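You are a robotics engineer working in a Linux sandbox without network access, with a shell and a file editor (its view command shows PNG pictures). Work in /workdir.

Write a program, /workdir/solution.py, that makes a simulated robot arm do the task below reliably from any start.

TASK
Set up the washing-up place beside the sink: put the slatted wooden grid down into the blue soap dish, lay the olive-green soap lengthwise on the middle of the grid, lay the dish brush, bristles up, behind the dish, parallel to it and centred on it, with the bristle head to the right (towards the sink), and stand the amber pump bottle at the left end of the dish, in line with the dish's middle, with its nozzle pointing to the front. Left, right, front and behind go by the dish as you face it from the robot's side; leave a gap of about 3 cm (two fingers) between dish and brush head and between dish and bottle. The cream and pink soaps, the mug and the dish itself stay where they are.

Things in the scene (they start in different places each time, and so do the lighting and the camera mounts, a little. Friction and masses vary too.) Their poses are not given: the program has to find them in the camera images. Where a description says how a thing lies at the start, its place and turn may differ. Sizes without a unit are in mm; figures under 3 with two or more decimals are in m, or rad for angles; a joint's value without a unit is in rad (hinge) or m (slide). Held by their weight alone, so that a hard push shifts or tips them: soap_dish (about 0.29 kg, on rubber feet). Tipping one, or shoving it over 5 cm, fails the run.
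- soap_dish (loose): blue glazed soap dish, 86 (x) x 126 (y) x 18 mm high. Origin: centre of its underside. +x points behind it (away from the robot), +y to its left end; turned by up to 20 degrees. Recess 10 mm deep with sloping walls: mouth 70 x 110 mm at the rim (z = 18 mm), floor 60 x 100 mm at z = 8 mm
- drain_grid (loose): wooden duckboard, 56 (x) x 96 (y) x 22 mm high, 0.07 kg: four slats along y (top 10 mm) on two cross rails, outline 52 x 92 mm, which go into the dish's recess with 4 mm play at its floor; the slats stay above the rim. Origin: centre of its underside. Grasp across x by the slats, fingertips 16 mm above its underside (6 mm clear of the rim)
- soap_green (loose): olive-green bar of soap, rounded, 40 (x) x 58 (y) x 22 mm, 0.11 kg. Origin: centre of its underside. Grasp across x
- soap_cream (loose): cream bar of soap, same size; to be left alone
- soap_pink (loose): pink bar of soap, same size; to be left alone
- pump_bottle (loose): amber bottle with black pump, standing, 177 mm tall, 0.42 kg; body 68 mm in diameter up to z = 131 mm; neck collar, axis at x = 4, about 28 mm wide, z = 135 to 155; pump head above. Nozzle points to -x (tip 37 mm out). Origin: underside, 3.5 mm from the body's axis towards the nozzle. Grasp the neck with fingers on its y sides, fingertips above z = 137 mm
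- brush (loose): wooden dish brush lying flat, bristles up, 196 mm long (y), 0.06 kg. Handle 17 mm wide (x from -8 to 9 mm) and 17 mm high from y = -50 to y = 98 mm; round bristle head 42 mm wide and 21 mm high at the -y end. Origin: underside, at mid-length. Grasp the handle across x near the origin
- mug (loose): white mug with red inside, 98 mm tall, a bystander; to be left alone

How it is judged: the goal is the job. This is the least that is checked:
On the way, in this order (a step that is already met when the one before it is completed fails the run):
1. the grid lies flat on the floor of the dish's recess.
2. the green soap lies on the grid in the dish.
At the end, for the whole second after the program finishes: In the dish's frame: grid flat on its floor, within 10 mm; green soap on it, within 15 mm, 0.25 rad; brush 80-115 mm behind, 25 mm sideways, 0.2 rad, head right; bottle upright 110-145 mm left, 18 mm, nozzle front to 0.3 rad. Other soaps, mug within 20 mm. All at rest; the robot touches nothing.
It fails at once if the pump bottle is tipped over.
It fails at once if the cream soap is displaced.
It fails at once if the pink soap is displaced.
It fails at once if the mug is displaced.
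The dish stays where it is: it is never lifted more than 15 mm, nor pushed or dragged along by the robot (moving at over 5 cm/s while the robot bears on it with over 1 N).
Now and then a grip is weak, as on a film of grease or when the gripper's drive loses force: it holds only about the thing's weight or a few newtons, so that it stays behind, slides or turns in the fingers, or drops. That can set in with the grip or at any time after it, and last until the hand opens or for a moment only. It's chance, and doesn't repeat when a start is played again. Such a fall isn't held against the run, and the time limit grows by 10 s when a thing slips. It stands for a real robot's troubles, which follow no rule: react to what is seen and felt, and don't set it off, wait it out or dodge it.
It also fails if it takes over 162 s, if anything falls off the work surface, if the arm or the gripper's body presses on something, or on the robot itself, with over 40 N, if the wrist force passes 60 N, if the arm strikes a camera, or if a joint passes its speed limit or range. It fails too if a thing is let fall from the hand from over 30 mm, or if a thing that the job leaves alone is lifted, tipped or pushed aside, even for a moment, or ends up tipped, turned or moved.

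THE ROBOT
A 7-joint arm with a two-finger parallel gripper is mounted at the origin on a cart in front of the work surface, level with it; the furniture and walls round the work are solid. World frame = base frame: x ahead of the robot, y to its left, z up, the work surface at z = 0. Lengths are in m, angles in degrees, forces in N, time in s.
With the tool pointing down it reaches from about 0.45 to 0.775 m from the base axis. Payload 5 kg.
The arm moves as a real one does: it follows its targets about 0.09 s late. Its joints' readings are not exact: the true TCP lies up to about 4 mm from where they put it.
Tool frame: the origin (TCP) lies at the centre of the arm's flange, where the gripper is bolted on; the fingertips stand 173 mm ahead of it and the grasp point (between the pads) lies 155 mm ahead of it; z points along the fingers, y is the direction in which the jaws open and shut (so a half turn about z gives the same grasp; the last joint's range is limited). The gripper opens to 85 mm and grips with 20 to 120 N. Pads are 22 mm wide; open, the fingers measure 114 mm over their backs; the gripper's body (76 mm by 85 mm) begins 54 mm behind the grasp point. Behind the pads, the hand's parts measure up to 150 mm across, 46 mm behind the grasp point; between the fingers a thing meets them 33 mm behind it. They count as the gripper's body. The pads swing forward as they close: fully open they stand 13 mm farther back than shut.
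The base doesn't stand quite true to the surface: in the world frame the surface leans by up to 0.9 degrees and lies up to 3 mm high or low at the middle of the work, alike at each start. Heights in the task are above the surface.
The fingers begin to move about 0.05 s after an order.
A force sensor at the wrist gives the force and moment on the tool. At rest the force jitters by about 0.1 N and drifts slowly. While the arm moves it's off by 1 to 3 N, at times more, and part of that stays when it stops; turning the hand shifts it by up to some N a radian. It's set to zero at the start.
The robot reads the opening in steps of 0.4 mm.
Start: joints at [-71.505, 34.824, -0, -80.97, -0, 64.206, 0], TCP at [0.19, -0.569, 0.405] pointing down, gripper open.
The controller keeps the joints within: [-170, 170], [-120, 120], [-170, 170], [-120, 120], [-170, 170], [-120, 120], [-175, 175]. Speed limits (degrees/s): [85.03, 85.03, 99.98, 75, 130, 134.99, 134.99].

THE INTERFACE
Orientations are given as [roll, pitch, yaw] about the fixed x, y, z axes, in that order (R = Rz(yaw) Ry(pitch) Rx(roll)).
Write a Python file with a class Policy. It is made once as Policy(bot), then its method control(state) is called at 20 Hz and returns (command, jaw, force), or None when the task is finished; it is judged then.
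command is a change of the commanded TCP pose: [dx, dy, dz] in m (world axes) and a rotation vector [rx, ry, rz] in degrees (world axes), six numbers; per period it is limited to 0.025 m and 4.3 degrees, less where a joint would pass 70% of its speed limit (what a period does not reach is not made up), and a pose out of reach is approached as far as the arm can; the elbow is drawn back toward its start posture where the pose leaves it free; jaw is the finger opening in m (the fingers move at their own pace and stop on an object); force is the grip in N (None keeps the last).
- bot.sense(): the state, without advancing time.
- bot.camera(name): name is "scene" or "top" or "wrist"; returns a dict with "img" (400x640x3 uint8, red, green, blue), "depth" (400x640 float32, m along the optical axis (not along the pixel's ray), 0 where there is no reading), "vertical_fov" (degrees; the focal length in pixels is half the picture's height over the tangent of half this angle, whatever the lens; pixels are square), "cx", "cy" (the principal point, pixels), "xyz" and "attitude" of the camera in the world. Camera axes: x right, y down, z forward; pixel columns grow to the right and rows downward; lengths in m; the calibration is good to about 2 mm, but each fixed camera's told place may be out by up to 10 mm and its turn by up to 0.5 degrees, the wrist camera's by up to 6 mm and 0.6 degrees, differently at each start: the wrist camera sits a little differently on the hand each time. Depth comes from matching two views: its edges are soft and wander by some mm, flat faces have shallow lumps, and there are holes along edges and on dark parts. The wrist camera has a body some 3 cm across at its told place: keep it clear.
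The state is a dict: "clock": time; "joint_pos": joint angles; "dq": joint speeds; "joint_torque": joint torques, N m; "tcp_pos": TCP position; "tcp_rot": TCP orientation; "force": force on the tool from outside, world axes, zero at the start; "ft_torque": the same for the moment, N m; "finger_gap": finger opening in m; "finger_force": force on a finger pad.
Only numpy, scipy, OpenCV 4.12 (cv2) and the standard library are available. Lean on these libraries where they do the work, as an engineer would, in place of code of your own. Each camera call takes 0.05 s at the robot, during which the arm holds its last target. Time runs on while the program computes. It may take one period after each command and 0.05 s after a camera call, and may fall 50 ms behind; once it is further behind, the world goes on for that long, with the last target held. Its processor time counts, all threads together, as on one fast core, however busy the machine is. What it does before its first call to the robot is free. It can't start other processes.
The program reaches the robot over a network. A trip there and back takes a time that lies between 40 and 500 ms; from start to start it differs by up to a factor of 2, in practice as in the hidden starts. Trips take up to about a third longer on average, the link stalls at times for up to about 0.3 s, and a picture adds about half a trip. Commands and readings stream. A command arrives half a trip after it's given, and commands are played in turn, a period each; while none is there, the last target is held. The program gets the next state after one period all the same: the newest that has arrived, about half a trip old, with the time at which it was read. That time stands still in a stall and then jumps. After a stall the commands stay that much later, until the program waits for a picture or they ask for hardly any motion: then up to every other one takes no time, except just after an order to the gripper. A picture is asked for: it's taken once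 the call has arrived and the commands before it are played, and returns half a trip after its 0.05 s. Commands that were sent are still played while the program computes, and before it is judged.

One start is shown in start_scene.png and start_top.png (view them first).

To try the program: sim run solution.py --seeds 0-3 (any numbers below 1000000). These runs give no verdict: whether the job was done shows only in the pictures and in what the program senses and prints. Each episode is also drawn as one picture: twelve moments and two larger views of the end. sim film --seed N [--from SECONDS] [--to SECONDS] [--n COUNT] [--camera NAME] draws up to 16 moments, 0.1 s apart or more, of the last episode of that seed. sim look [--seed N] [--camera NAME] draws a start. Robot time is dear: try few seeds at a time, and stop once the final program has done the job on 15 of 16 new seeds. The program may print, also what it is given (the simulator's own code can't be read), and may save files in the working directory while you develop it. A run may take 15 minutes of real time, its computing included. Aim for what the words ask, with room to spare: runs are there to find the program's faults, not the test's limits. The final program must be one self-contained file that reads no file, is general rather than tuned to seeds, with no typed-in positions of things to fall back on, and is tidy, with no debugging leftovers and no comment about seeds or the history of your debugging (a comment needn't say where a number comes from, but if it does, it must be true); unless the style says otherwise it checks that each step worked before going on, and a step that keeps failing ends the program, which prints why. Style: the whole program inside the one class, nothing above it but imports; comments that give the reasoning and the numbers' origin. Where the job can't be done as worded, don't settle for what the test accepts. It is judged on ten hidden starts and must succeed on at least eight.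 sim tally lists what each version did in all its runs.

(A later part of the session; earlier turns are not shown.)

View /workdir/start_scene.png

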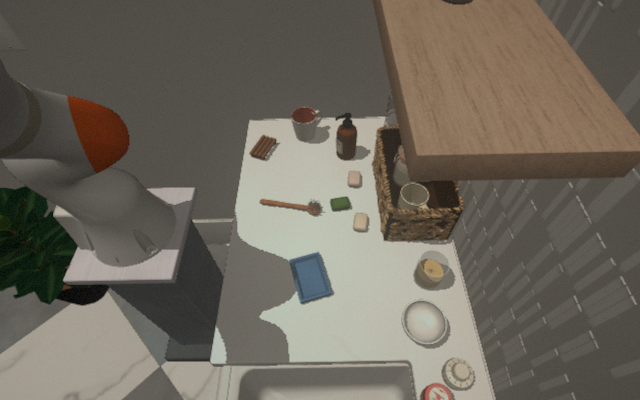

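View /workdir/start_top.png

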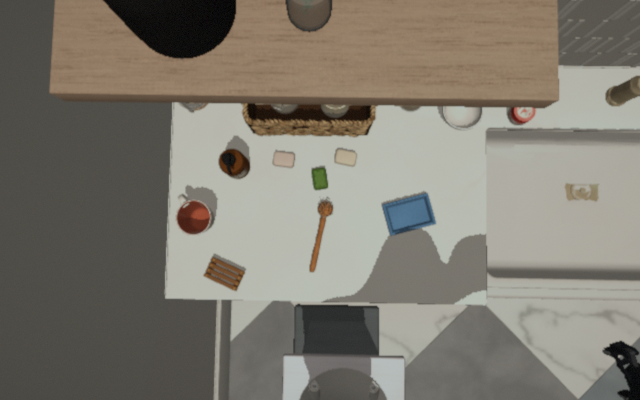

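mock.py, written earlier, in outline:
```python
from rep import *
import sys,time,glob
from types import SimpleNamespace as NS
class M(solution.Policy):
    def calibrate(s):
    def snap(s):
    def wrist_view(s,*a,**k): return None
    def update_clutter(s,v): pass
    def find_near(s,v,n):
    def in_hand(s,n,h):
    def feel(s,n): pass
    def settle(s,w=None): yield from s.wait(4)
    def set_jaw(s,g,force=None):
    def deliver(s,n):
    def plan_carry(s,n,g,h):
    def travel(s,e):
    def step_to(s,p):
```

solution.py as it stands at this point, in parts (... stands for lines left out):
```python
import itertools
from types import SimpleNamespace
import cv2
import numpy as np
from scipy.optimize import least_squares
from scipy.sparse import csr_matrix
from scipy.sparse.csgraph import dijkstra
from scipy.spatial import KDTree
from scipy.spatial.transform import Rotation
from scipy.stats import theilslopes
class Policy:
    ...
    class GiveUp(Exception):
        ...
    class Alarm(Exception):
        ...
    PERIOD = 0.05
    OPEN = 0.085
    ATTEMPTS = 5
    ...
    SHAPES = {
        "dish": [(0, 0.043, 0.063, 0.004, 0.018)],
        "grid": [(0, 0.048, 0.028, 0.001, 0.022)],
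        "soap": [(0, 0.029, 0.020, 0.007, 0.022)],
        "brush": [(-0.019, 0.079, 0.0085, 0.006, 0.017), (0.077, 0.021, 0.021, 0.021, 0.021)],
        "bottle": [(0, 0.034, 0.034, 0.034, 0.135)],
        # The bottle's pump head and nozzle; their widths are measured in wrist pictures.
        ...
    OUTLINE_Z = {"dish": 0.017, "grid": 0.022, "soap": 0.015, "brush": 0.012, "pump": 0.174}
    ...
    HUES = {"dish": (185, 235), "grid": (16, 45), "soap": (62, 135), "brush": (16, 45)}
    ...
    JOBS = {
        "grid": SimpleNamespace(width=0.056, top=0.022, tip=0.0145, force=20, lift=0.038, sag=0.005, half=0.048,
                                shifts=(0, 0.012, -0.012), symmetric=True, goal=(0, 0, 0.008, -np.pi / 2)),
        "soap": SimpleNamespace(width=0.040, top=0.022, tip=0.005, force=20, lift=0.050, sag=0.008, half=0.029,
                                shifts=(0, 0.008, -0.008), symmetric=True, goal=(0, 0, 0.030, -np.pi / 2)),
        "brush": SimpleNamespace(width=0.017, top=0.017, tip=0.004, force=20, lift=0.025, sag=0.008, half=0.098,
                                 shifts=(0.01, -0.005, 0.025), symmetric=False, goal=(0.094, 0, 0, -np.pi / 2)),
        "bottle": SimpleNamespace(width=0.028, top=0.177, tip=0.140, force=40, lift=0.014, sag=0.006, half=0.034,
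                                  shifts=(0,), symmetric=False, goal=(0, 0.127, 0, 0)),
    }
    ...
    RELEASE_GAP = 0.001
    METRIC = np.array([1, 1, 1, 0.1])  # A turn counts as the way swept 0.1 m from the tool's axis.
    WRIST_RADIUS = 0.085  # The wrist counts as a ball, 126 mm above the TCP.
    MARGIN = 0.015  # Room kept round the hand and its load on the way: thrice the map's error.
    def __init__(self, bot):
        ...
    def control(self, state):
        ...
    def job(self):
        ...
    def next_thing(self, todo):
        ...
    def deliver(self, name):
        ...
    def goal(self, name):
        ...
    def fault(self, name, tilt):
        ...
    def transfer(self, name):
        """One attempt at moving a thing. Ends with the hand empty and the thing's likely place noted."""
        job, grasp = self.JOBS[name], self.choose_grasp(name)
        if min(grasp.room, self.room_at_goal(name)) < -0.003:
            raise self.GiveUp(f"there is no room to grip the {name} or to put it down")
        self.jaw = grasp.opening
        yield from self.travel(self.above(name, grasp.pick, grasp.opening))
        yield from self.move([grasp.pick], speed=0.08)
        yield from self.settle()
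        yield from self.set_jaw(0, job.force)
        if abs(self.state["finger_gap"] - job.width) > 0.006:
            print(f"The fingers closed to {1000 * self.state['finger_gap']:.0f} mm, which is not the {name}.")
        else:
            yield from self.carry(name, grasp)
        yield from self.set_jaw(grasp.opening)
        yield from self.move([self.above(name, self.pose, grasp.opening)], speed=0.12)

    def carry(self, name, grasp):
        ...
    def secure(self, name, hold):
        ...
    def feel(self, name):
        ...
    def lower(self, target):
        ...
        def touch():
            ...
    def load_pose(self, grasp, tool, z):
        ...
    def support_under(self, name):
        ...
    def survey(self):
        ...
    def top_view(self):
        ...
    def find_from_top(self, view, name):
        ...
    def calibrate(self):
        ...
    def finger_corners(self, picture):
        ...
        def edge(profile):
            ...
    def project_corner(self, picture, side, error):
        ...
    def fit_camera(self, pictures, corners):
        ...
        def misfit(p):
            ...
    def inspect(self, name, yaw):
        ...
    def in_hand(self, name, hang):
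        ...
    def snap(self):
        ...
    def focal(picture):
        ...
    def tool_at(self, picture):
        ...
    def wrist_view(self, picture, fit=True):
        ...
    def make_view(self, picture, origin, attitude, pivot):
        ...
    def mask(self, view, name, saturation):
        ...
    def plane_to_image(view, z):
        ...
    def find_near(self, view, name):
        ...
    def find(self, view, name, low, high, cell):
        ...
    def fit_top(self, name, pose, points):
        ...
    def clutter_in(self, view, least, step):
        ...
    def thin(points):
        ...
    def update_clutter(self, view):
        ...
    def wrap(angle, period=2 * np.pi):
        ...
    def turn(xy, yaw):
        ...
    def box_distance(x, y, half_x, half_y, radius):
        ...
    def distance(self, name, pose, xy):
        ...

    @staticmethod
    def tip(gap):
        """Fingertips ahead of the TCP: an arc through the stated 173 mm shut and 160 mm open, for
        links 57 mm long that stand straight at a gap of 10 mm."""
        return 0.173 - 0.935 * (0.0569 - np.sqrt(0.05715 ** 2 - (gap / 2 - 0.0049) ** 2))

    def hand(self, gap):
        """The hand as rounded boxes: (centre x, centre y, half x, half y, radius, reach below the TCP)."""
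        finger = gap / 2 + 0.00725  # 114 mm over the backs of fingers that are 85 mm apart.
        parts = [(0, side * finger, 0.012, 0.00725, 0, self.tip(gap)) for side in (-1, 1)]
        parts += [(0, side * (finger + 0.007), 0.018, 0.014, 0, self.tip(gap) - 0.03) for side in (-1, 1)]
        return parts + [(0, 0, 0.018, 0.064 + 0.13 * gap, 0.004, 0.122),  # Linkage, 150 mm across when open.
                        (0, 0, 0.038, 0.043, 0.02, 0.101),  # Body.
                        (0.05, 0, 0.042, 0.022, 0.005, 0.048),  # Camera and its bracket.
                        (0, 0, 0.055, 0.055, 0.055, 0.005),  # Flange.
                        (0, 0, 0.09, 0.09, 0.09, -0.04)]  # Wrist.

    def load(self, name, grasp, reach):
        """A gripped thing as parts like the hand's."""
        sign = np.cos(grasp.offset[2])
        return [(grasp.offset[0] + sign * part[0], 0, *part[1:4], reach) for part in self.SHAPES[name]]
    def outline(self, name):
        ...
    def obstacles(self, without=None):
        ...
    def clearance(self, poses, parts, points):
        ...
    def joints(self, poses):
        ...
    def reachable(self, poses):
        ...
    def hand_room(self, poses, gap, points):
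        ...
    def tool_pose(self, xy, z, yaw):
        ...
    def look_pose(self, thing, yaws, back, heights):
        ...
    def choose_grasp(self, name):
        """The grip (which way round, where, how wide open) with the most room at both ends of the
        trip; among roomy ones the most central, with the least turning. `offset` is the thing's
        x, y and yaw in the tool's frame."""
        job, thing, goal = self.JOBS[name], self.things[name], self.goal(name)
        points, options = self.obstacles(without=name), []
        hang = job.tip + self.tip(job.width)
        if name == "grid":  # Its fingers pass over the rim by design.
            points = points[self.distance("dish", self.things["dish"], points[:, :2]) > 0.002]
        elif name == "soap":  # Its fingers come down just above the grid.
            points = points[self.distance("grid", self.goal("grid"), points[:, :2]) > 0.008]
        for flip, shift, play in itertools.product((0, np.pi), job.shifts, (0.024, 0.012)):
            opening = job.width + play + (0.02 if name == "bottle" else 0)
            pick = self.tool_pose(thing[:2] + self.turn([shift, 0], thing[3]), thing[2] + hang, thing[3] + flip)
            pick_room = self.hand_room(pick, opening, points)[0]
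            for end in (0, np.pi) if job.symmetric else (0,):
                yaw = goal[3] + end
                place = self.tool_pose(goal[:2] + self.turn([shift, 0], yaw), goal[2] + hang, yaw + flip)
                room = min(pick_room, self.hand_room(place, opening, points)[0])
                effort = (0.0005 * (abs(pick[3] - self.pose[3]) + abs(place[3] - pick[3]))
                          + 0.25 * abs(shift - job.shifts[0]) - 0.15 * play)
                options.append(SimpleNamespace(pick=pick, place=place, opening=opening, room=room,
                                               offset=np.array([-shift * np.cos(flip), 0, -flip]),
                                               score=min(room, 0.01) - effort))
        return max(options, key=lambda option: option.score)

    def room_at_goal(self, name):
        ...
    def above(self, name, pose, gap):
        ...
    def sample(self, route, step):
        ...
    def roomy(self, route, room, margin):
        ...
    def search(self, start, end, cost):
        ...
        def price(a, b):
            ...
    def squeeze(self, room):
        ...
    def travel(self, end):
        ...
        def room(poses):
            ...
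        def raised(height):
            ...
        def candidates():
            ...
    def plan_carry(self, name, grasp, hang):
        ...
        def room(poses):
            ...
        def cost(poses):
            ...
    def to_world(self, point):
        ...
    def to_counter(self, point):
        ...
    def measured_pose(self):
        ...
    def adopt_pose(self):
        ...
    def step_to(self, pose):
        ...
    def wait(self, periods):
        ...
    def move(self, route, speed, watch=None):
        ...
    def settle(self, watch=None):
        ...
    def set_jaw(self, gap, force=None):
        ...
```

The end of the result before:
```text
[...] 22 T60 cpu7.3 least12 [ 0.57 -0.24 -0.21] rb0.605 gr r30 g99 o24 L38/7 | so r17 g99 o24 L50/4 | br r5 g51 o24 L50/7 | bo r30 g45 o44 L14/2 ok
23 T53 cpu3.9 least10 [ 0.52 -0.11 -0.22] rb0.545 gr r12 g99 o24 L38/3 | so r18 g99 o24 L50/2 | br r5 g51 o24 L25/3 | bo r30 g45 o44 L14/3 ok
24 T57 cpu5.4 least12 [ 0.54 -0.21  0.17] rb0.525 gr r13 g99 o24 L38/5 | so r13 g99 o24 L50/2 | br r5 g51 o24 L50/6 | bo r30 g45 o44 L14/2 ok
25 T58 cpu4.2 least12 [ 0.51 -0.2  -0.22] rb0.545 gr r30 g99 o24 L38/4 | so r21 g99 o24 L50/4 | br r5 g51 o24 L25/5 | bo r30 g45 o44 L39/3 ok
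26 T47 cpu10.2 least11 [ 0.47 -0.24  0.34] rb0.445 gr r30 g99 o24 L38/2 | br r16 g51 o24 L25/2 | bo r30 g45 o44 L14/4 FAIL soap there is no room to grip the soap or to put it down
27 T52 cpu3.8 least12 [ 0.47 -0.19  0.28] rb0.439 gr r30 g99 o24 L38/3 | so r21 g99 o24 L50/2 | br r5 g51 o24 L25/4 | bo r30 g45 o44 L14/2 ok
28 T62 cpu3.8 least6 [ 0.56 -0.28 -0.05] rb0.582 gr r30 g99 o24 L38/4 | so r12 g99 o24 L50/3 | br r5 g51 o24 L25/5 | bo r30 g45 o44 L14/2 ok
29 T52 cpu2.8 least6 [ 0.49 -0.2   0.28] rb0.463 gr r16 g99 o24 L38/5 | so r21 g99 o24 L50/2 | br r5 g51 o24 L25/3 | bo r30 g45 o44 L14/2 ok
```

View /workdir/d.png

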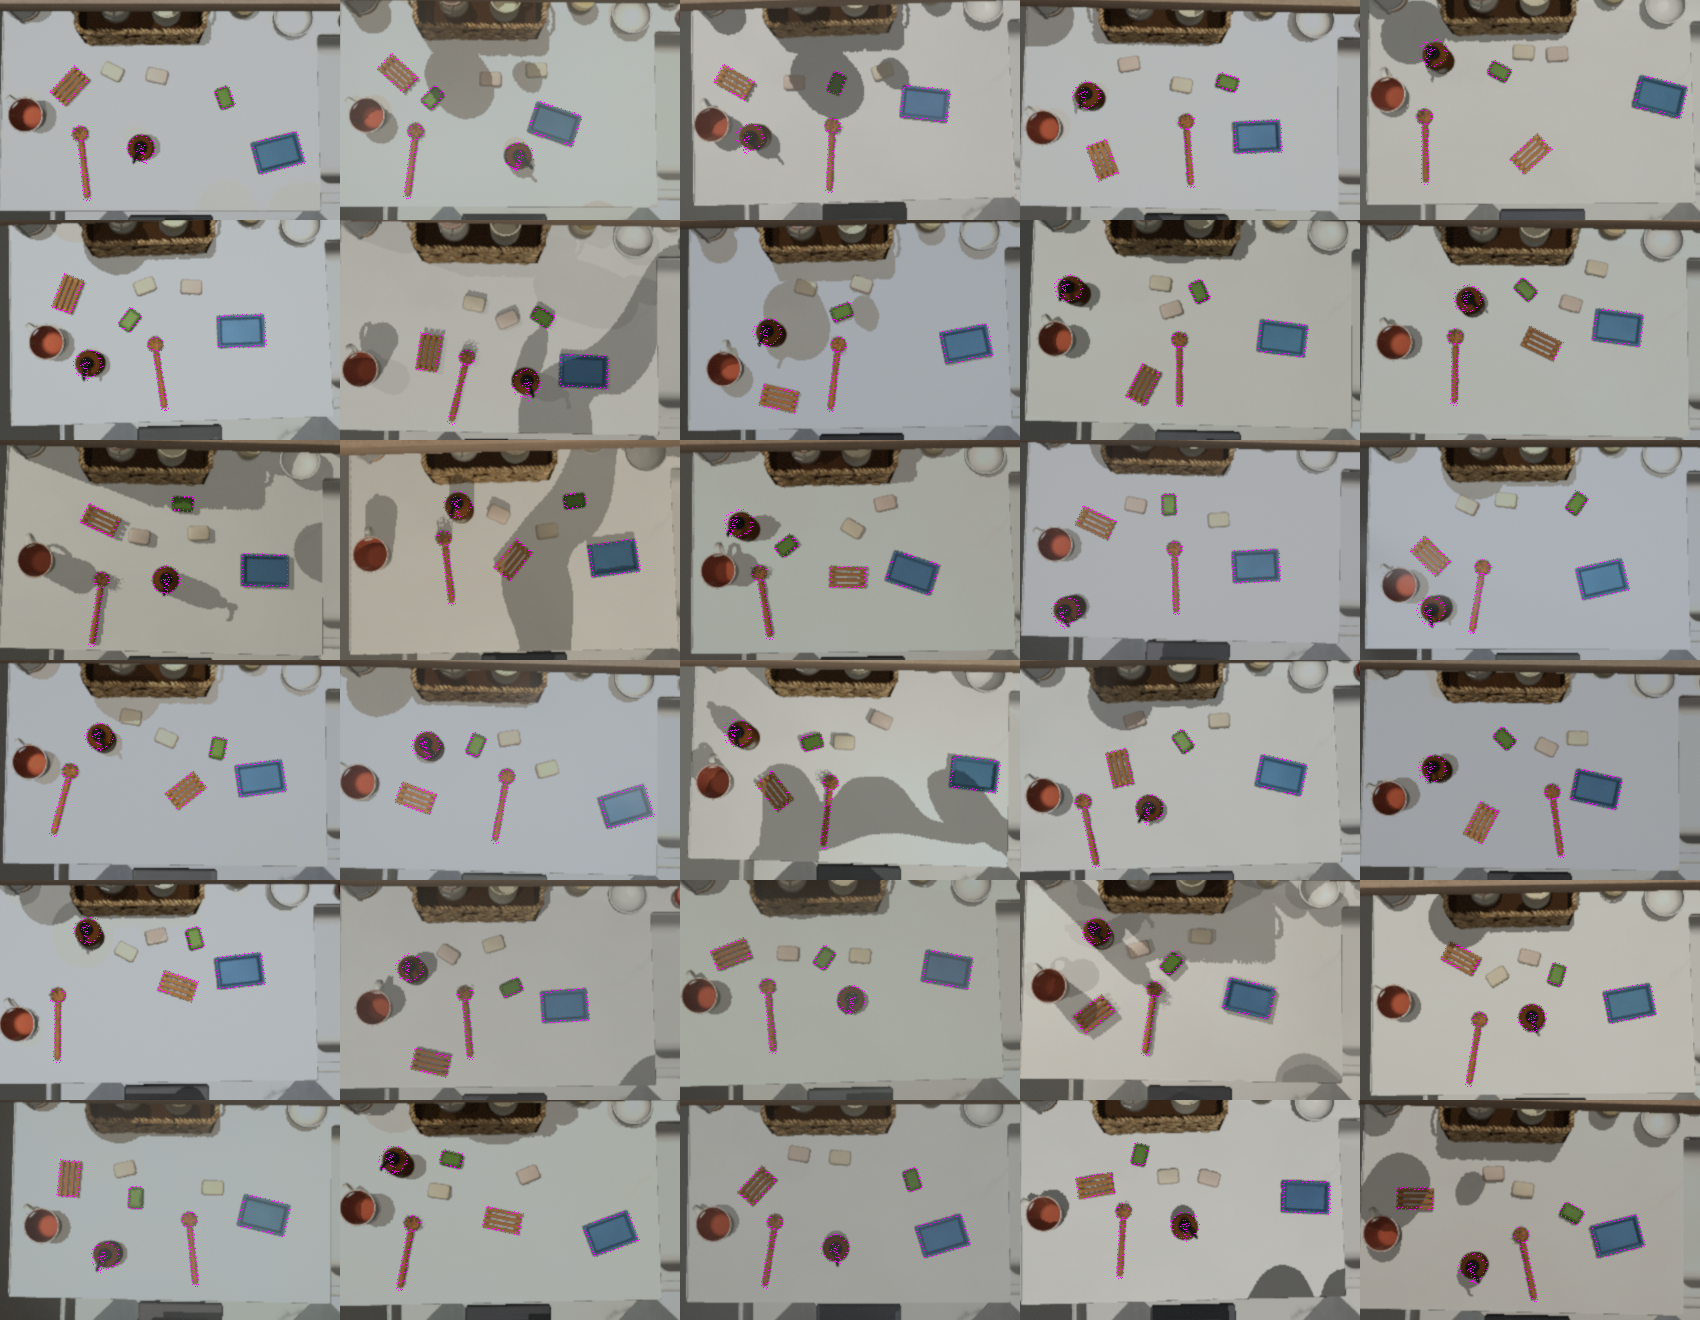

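```bash
cd /workdir; python3 - <<'E'
s=open('solution.py').read()
def rep(a,b):
    global s
    assert s.count(a)==1,a
    s=s.replace(a,b)
def between(a,b,new):
    global s
    i=s.index(a);j=s.index(b,i);s=s[:i]+new+s[j:]
between("    def hand(self","                        (0, 0, 0.038",'''    def hand(self, gap):
        """The hand as rounded boxes: (centre x, centre y, half x, half y, radius, reach below the TCP).
        The stated 114 mm over the fingers and 150 mm over their knuckles shrink with the gap. The
        links' thickness and the cranks' span are estimates for this type of gripper."""
        inner, tip = gap / 2, self.tip(gap)
        parts = [(0, side * (inner + thick / 2), half_x, thick / 2, 0.002, tip - back) for side in (-1, 1)
                 for thick, half_x, back in ((0.0145, 0.012, 0), (0.023, 0.014, 0.03), (0.0325, 0.014, 0.043))]
        return parts + [(0, 0, 0.02, inner + 0.012, 0.002, 0.122),  # Inner links, 33 mm behind the grasp point.
                        (0, 0, 0.014, 0.069, 0.004, 0.088),  # Cranks.
''')
between("        for flip, shift, play in","        return max(options, key=lambda option: option.score)",'''        # (extra opening, sideways offset). Where a wall is near, the hand stands off to one side and
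        # the closing fingers draw the thing to their middle; not so the bottle, which might tip.
        stances = [(0.044, 0), (0.024, 0)] if name == "bottle" else [(0.024, 0), (0.012, 0), (0.028, 0.009), (0.028, -0.009)]
        for flip, shift, (play, side) in itertools.product((0, np.pi), job.shifts, stances):
            opening, release = job.width + play, job.width + (0.024 if name == "bottle" else 0.014)
            pick = self.tool_pose(thing[:2] + self.turn([shift, side], thing[3]), thing[2] + hang, thing[3] + flip)
            pick_room = self.hand_room(pick, opening, points)[0]
            for end in (0, np.pi) if job.symmetric else (0,):
                yaw = goal[3] + end
                place = self.tool_pose(goal[:2] + self.turn([shift, 0], yaw), goal[2] + hang, yaw + flip)
                place_room = self.hand_room(place, release, points)[0]
                effort = (0.0005 * (abs(pick[3] - self.pose[3]) + abs(place[3] - pick[3]))
                          + 0.2 * abs(shift - job.shifts[0]) + 0.3 * abs(side) - 0.1 * play)
                options.append(SimpleNamespace(pick=pick, place=place, opening=opening, release=release,
                                               room=min(pick_room, place_room),
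                                               offset=np.array([-shift * np.cos(flip), 0, -flip]),
                                               score=min(pick_room, 0.01) + min(place_room, 0.01) - effort))
''')
rep('''        yield from self.set_jaw(grasp.opening)
        yield from self.move([self.above(name, self.pose, grasp.opening)], speed=0.12)
''','''        yield from self.set_jaw(grasp.release)
        yield from self.move([self.above(name, self.pose, grasp.release)], speed=0.12)
''')
open('solution.py','w').write(s)
E
export OMP_NUM_THREADS=1; seq 0 29 | xargs -P4 -n4 python3 mock.py | sort -n
cat > dbg.py <<'E'
from mock import *
ims=[]
for a in sys.argv[1:]:
    k,n=a.split(',');p=make(int(k));p.adopt_pose();p.survey();g=p.choose_grasp(n);im=drawmap(p);pts=p.obstacles(n)
    print(k,n,p.things[n],g)
    for q,o in ((g.pick,g.opening),(g.place,g.release)):
        print('  ',p.joints(q),[int(1e3*p.clearance(q,[h],pts)[0]) for h in p.hand(o)])
        for cx,cy,hx,hy,r,z in p.hand(o)[:10]:
            c=q[:2]+p.turn(np.array([[cx-hx,cy-hy],[cx+hx,cy-hy],[cx+hx,cy+hy],[cx-hx,cy+hy]]),q[3]);cv2.polylines(im,[np.c_[600-c[:,1]*1000,880-c[:,0]*1000].astype('int32')],True,(200,200,200))
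    ims.append(im[40:580,100:950])
if len(ims)%2: ims.append(ims[0]*0)
cv2.imwrite('d.png',np.vstack([np.hstack(ims[i:i+2]) for i in range(0,len(ims),2)]))
E
python3 dbg.py 10,soap 26,soap 14,grid 21,grid 20,brush 9,bottle
```

View /workdir/d.png

```text
0 T56 cpu4.8 least12 [ 0.45 -0.24  0.26] rb0.430 gr r30 g99 o24 L38/5 | so r19 g99 o24 L50/2 | br r17 g51 o24 L25/6 | bo r30 g45 o44 L14/2 ok
1 T55 cpu5.6 least12 [ 0.51 -0.11 -0.32] rb0.545 gr r22 g53 o24 L38/6 | so r19 g70 o24 L50/3 | br r17 g51 o24 L25/5 | bo r30 g45 o44 L14/3 ok
2 T59 cpu5.4 least12 [ 0.55 -0.14 -0.14] rb0.572 gr r10 g99 o12 L38/7 | so r19 g99 o24 L50/3 | br r17 g51 o24 L25/8 | bo r30 g45 o44 L14/2 ok
3 T52 cpu3.8 least7 [ 0.49 -0.16  0.06] rb0.480 gr r29 g99 o24 L38/3 | so r19 g99 o24 L50/2 | br r17 g51 o24 L25/3 | bo r30 g45 o44 L14/2 ok
4 T60 cpu4.8 least12 [ 0.56 -0.29 -0.26] rb0.611 gr r30 g99 o28 L38/2 | so r19 g99 o24 L50/2 | br r17 g51 o24 L25/4 | bo r28 g45 o44 L14/3 ok
5 T53 cpu4.7 least9 [ 0.53 -0.12  0.  ] rb0.531 gr r30 g99 o24 L38/5 | so r18 g99 o24 L50/3 | br r17 g51 o24 L25/5 | bo r30 g45 o44 L14/2 ok
6 T53 cpu5.1 least12 [ 0.45 -0.18 -0.03] rb0.458 gr r23 g74 o24 L38/9 | so r19 g95 o24 L50/2 | br r17 g51 o24 L25/5 | bo r30 g45 o44 L14/2 ok
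7 T54 cpu3.7 least12 [ 0.51 -0.27  0.16] rb0.506 gr r30 g99 o24 L38/2 | so r18 g99 o24 L50/2 | br r17 g51 o24 L25/3 | bo r30 g45 o44 L14/2 ok
8 T54 cpu3.6 least12 [ 0.52 -0.2  -0.1 ] rb0.540 gr r30 g99 o24 L38/4 | so r17 g99 o24 L50/2 | br r17 g51 o24 L25/3 | bo r30 g45 o44 L14/3 ok
9 T60 cpu6.7 least7 [ 0.57 -0.2  -0.12] rb0.587 gr r30 g99 o24 L38/2 | so r11 g99 o24 L50/4 | br r17 g51 o24 L50/7 | bo r30 g45 o44 L39/3 ok
10 T49 cpu15.5 least8 [ 0.49 -0.22 -0.  ] rb0.502 gr r30 g99 o24 L38/6 | br r17 g51 o24 L50/7 | bo r30 g45 o44 L14/2 FAIL soap there is no free way for the hand
11 T54 cpu6.1 least7 [ 0.53 -0.22  0.1 ] rb0.522 gr r30 g99 o24 L38/4 | so r19 g99 o24 L50/2 | br r17 g51 o24 L25/7 | bo r30 g45 o44 L14/4 ok
12 T53 cpu4.7 least12 [ 0.5  -0.1  -0.33] rb0.541 gr r30 g99 o24 L38/2 | so r16 g99 o24 L50/2 | br r17 g51 o24 L25/4 | bo r30 g45 o44 L14/3 ok
13 T63 cpu5.0 least7 [ 0.5  -0.14  0.07] rb0.493 gr r12 g99 o24 L38/4 | br r17 g51 o24 L25/10 | bo r30 g45 o44 L14/2 | so r1 g64 o24 L50/5 ok
14 T53 cpu3.6 least1 [ 0.47 -0.15  0.22] rb0.441 br r16 g76 o24 L25/2 | bo r30 g58 o44 L14/2 | gr r1 g45 o24 L38/4 | so r9 g64 o24 L50/2 ok
15 T50 cpu4.3 least12 [ 0.51 -0.21  0.14] rb0.497 gr r30 g99 o24 L38/2 | so r19 g99 o24 L50/2 | br r16 g51 o24 L25/3 | bo r30 g45 o44 L14/3 ok
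16 T56 cpu3.9 least12 [ 0.46 -0.28  0.31] rb0.451 gr r24 g99 o24 L38/2 | so r19 g99 o24 L50/3 | br r17 g51 o24 L25/5 | bo r30 g45 o44 L14/2 ok
17 T59 cpu5.3 least7 [ 0.53 -0.27 -0.1 ] rb0.560 gr r30 g99 o24 L38/3 | so r19 g99 o24 L50/4 | br r17 g51 o24 L25/3 | bo r30 g45 o44 L14/3 ok
18 T55 cpu6.0 least12 [ 0.52 -0.21 -0.25] rb0.563 gr r30 g99 o24 L38/4 | so r19 g99 o24 L50/2 | br r17 g51 o24 L25/5 | bo r30 g45 o44 L14/2 ok
19 T58 cpu5.1 least12 [ 0.5  -0.15 -0.2 ] rb0.525 gr r30 g44 o24 L38/3 | so r19 g65 o24 L50/3 | br r17 g51 o24 L25/11 | bo r30 g45 o44 L14/2 ok
20 T45 cpu12.0 least10 [ 0.58 -0.18  0.11] rb0.571 gr r30 g99 o24 L38/2 | so r19 g99 o24 L50/2 | bo r30 g45 o44 L14/4 FAIL brush there is no free way for the hand
21 T6 cpu9.6 least30 [ 0.5  -0.14  0.05] rb0.491  FAIL grid there is no free way for the hand
22 T61 cpu7.6 least12 [ 0.57 -0.24 -0.21] rb0.605 gr r30 g99 o24 L38/7 | so r19 g99 o24 L50/4 | br r17 g51 o24 L50/7 | bo r30 g45 o44 L14/2 ok
23 T53 cpu3.6 least10 [ 0.52 -0.11 -0.22] rb0.545 gr r15 g99 o24 L38/3 | so r19 g99 o24 L50/2 | br r17 g51 o24 L25/3 | bo r30 g45 o44 L14/3 ok
24 T57 cpu7.1 least12 [ 0.54 -0.21  0.17] rb0.525 gr r16 g99 o24 L38/4 | so r14 g99 o24 L50/2 | br r17 g51 o24 L50/6 | bo r30 g45 o44 L14/2 ok
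25 T58 cpu6.1 least12 [ 0.51 -0.2  -0.22] rb0.545 gr r30 g99 o24 L38/4 | so r19 g99 o24 L50/4 | br r17 g51 o24 L25/5 | bo r30 g45 o44 L39/3 ok
26 T56 cpu2.9 least8 [ 0.47 -0.24  0.34] rb0.445 gr r30 g99 o24 L38/2 | so r8 g99 o28 L50/4 | br r17 g51 o24 L25/2 | bo r30 g45 o44 L14/3 ok
27 T52 cpu3.7 least12 [ 0.47 -0.19  0.28] rb0.439 gr r30 g99 o24 L38/3 | so r19 g99 o24 L50/2 | br r17 g51 o24 L25/4 | bo r30 g45 o44 L14/2 ok
28 T62 cpu5.8 least7 [ 0.56 -0.28 -0.05] rb0.582 gr r30 g99 o24 L38/4 | so r12 g99 o24 L50/3 | br r17 g51 o24 L25/5 | bo r30 g45 o44 L14/2 ok
29 T52 cpu3.7 least6 [ 0.49 -0.2   0.28] rb0.463 gr r19 g99 o24 L38/5 | so r19 g99 o24 L50/2 | br r17 g51 o24 L25/3 | bo r30 g45 o44 L14/2 ok
10 soap [0.6645 0.0005 0.     1.5181] namespace(pick=array([ 0.6649,  0.0085,  0.1763, -1.6235]), place=array([ 0.4936, -0.2114,  0.2063, -1.5718]), opening=0.064, release=0.054, room=np.float64(-0.0009675070492976843), offset=array([ 0.008 ,  0.    , -3.1416]), score=np.float64(0.00961892659839072))
   [[  0.7315  60.4288 -71.0501  48.5211  93.7499]] [30, 24, 30, 0, 0, 0, 3, 0, 0, 25, 26, 30]
   [[-23.1819  45.5145 -98.0888  36.3967  66.8766]] [19, 30, 30, 19, 30, 30, 30, 30, 30, 30, 30, 30]
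26 soap [0.669  0.1699 0.     1.3298] namespace(pick=array([ 0.6584,  0.1643,  0.1763, -1.8118]), place=array([ 0.472 , -0.2511,  0.2063, -1.2331]), opening=0.068, release=0.054, room=np.float64(0.007992149573898443), offset=array([-0.008 ,  0.    , -3.1416]), score=np.float64(0.015920895523639476))
   [[ 14.0129  61.9353 -67.7191  50.3456 117.8215]] [20, 20, 29, 25, 17, 9, 25, 7, 27, 30, 30, 30]
   [[-28.0135  45.3199 -98.5295  36.1507  42.6373]] [19, 30, 30, 19, 30, 30, 30, 30, 30, 30, 30, 30]
14 grid [0.53   0.307  0.     0.7946] namespace(pick=array([ 0.5216,  0.2984,  0.1832, -2.347 ]), place=array([ 0.4707, -0.1579,  0.1912, -1.35  ]), opening=0.08, release=0.07, room=np.float64(0.0006847890005021919), offset=array([-0.012 ,  0.    , -3.1416]), score=np.float64(0.009636793363061686))
   [[ 29.7763  53.4489 -85.3482  41.2029 164.2499]] [10, 2, 0, 30, 30, 30, 12, 0, 21, 24, 30, 30]
   [[ -18.543    44.1583 -105.198    30.6437   58.8083]] [7, 30, 30, 7, 30, 30, 30, 30, 30, 30, 30, 30]
21 grid [0.3505 0.2212 0.     1.3382] namespace(pick=array([ 0.3505,  0.2212,  0.1832, -1.8034]), place=array([ 0.497 , -0.1377,  0.1912, -1.519 ]), opening=0.08, release=0.07, room=np.float64(0.03), offset=array([-0.    ,  0.    , -3.1416]), score=np.float64(0.021980074339713686))
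   [[  32.2526   39.9352 -118.841    21.2238  135.5809]] [30, 30, 30, 30, 30, 30, 30, 30, 30, 30, 30, 30]
   [[ -15.4861   45.5733 -101.785    32.6417   71.5454]] [7, 30, 30, 7, 30, 30, 30, 30, 30, 30, 30, 30]
20 brush [ 0.4441  0.3024  0.     -0.0102] namespace(pick=array([ 0.4691,  0.3022,  0.1771, -0.0102]), place=array([ 0.6784, -0.194 ,  0.1771, -1.4626]), opening=0.041, release=0.031, room=np.float64(0.002144203946590659), offset=array([-0.025,  0.   ,  0.   ]), score=np.float64(0.010199132806062047))
   [[ 32.7876  50.4506 -93.7197  35.8297  33.3723]] [30, 30, 30, 17, 8, 2, 18, 2, 7, 30, 30, 30]
   [[-15.9583  65.1004 -60.6504  54.2492  67.8408]] [20, 16, 29, 30, 30, 30, 30, 30, 30, 30, 30, 30]
9 bottle [ 0.619  0.18   0.    -0.115] namespace(pick=array([ 0.619 ,  0.18  ,  0.3126, -0.115 ]), place=array([ 0.5819, -0.0755,  0.3126, -0.115 ]), opening=0.072, release=0.052000000000000005, room=np.float64(0.03), offset=array([0., 0., 0.]), score=np.float64(0.02383351321214103))
   [[ 16.214   46.4864 -75.2879  58.2258  22.8046]] [30, 30, 30, 30, 30, 30, 30, 30, 30, 30, 30, 30]
   [[ -7.388   39.9195 -87.5915  52.489   -0.7973]] [30, 30, 30, 30, 30, 30, 30, 30, 30, 30, 30, 30]
```

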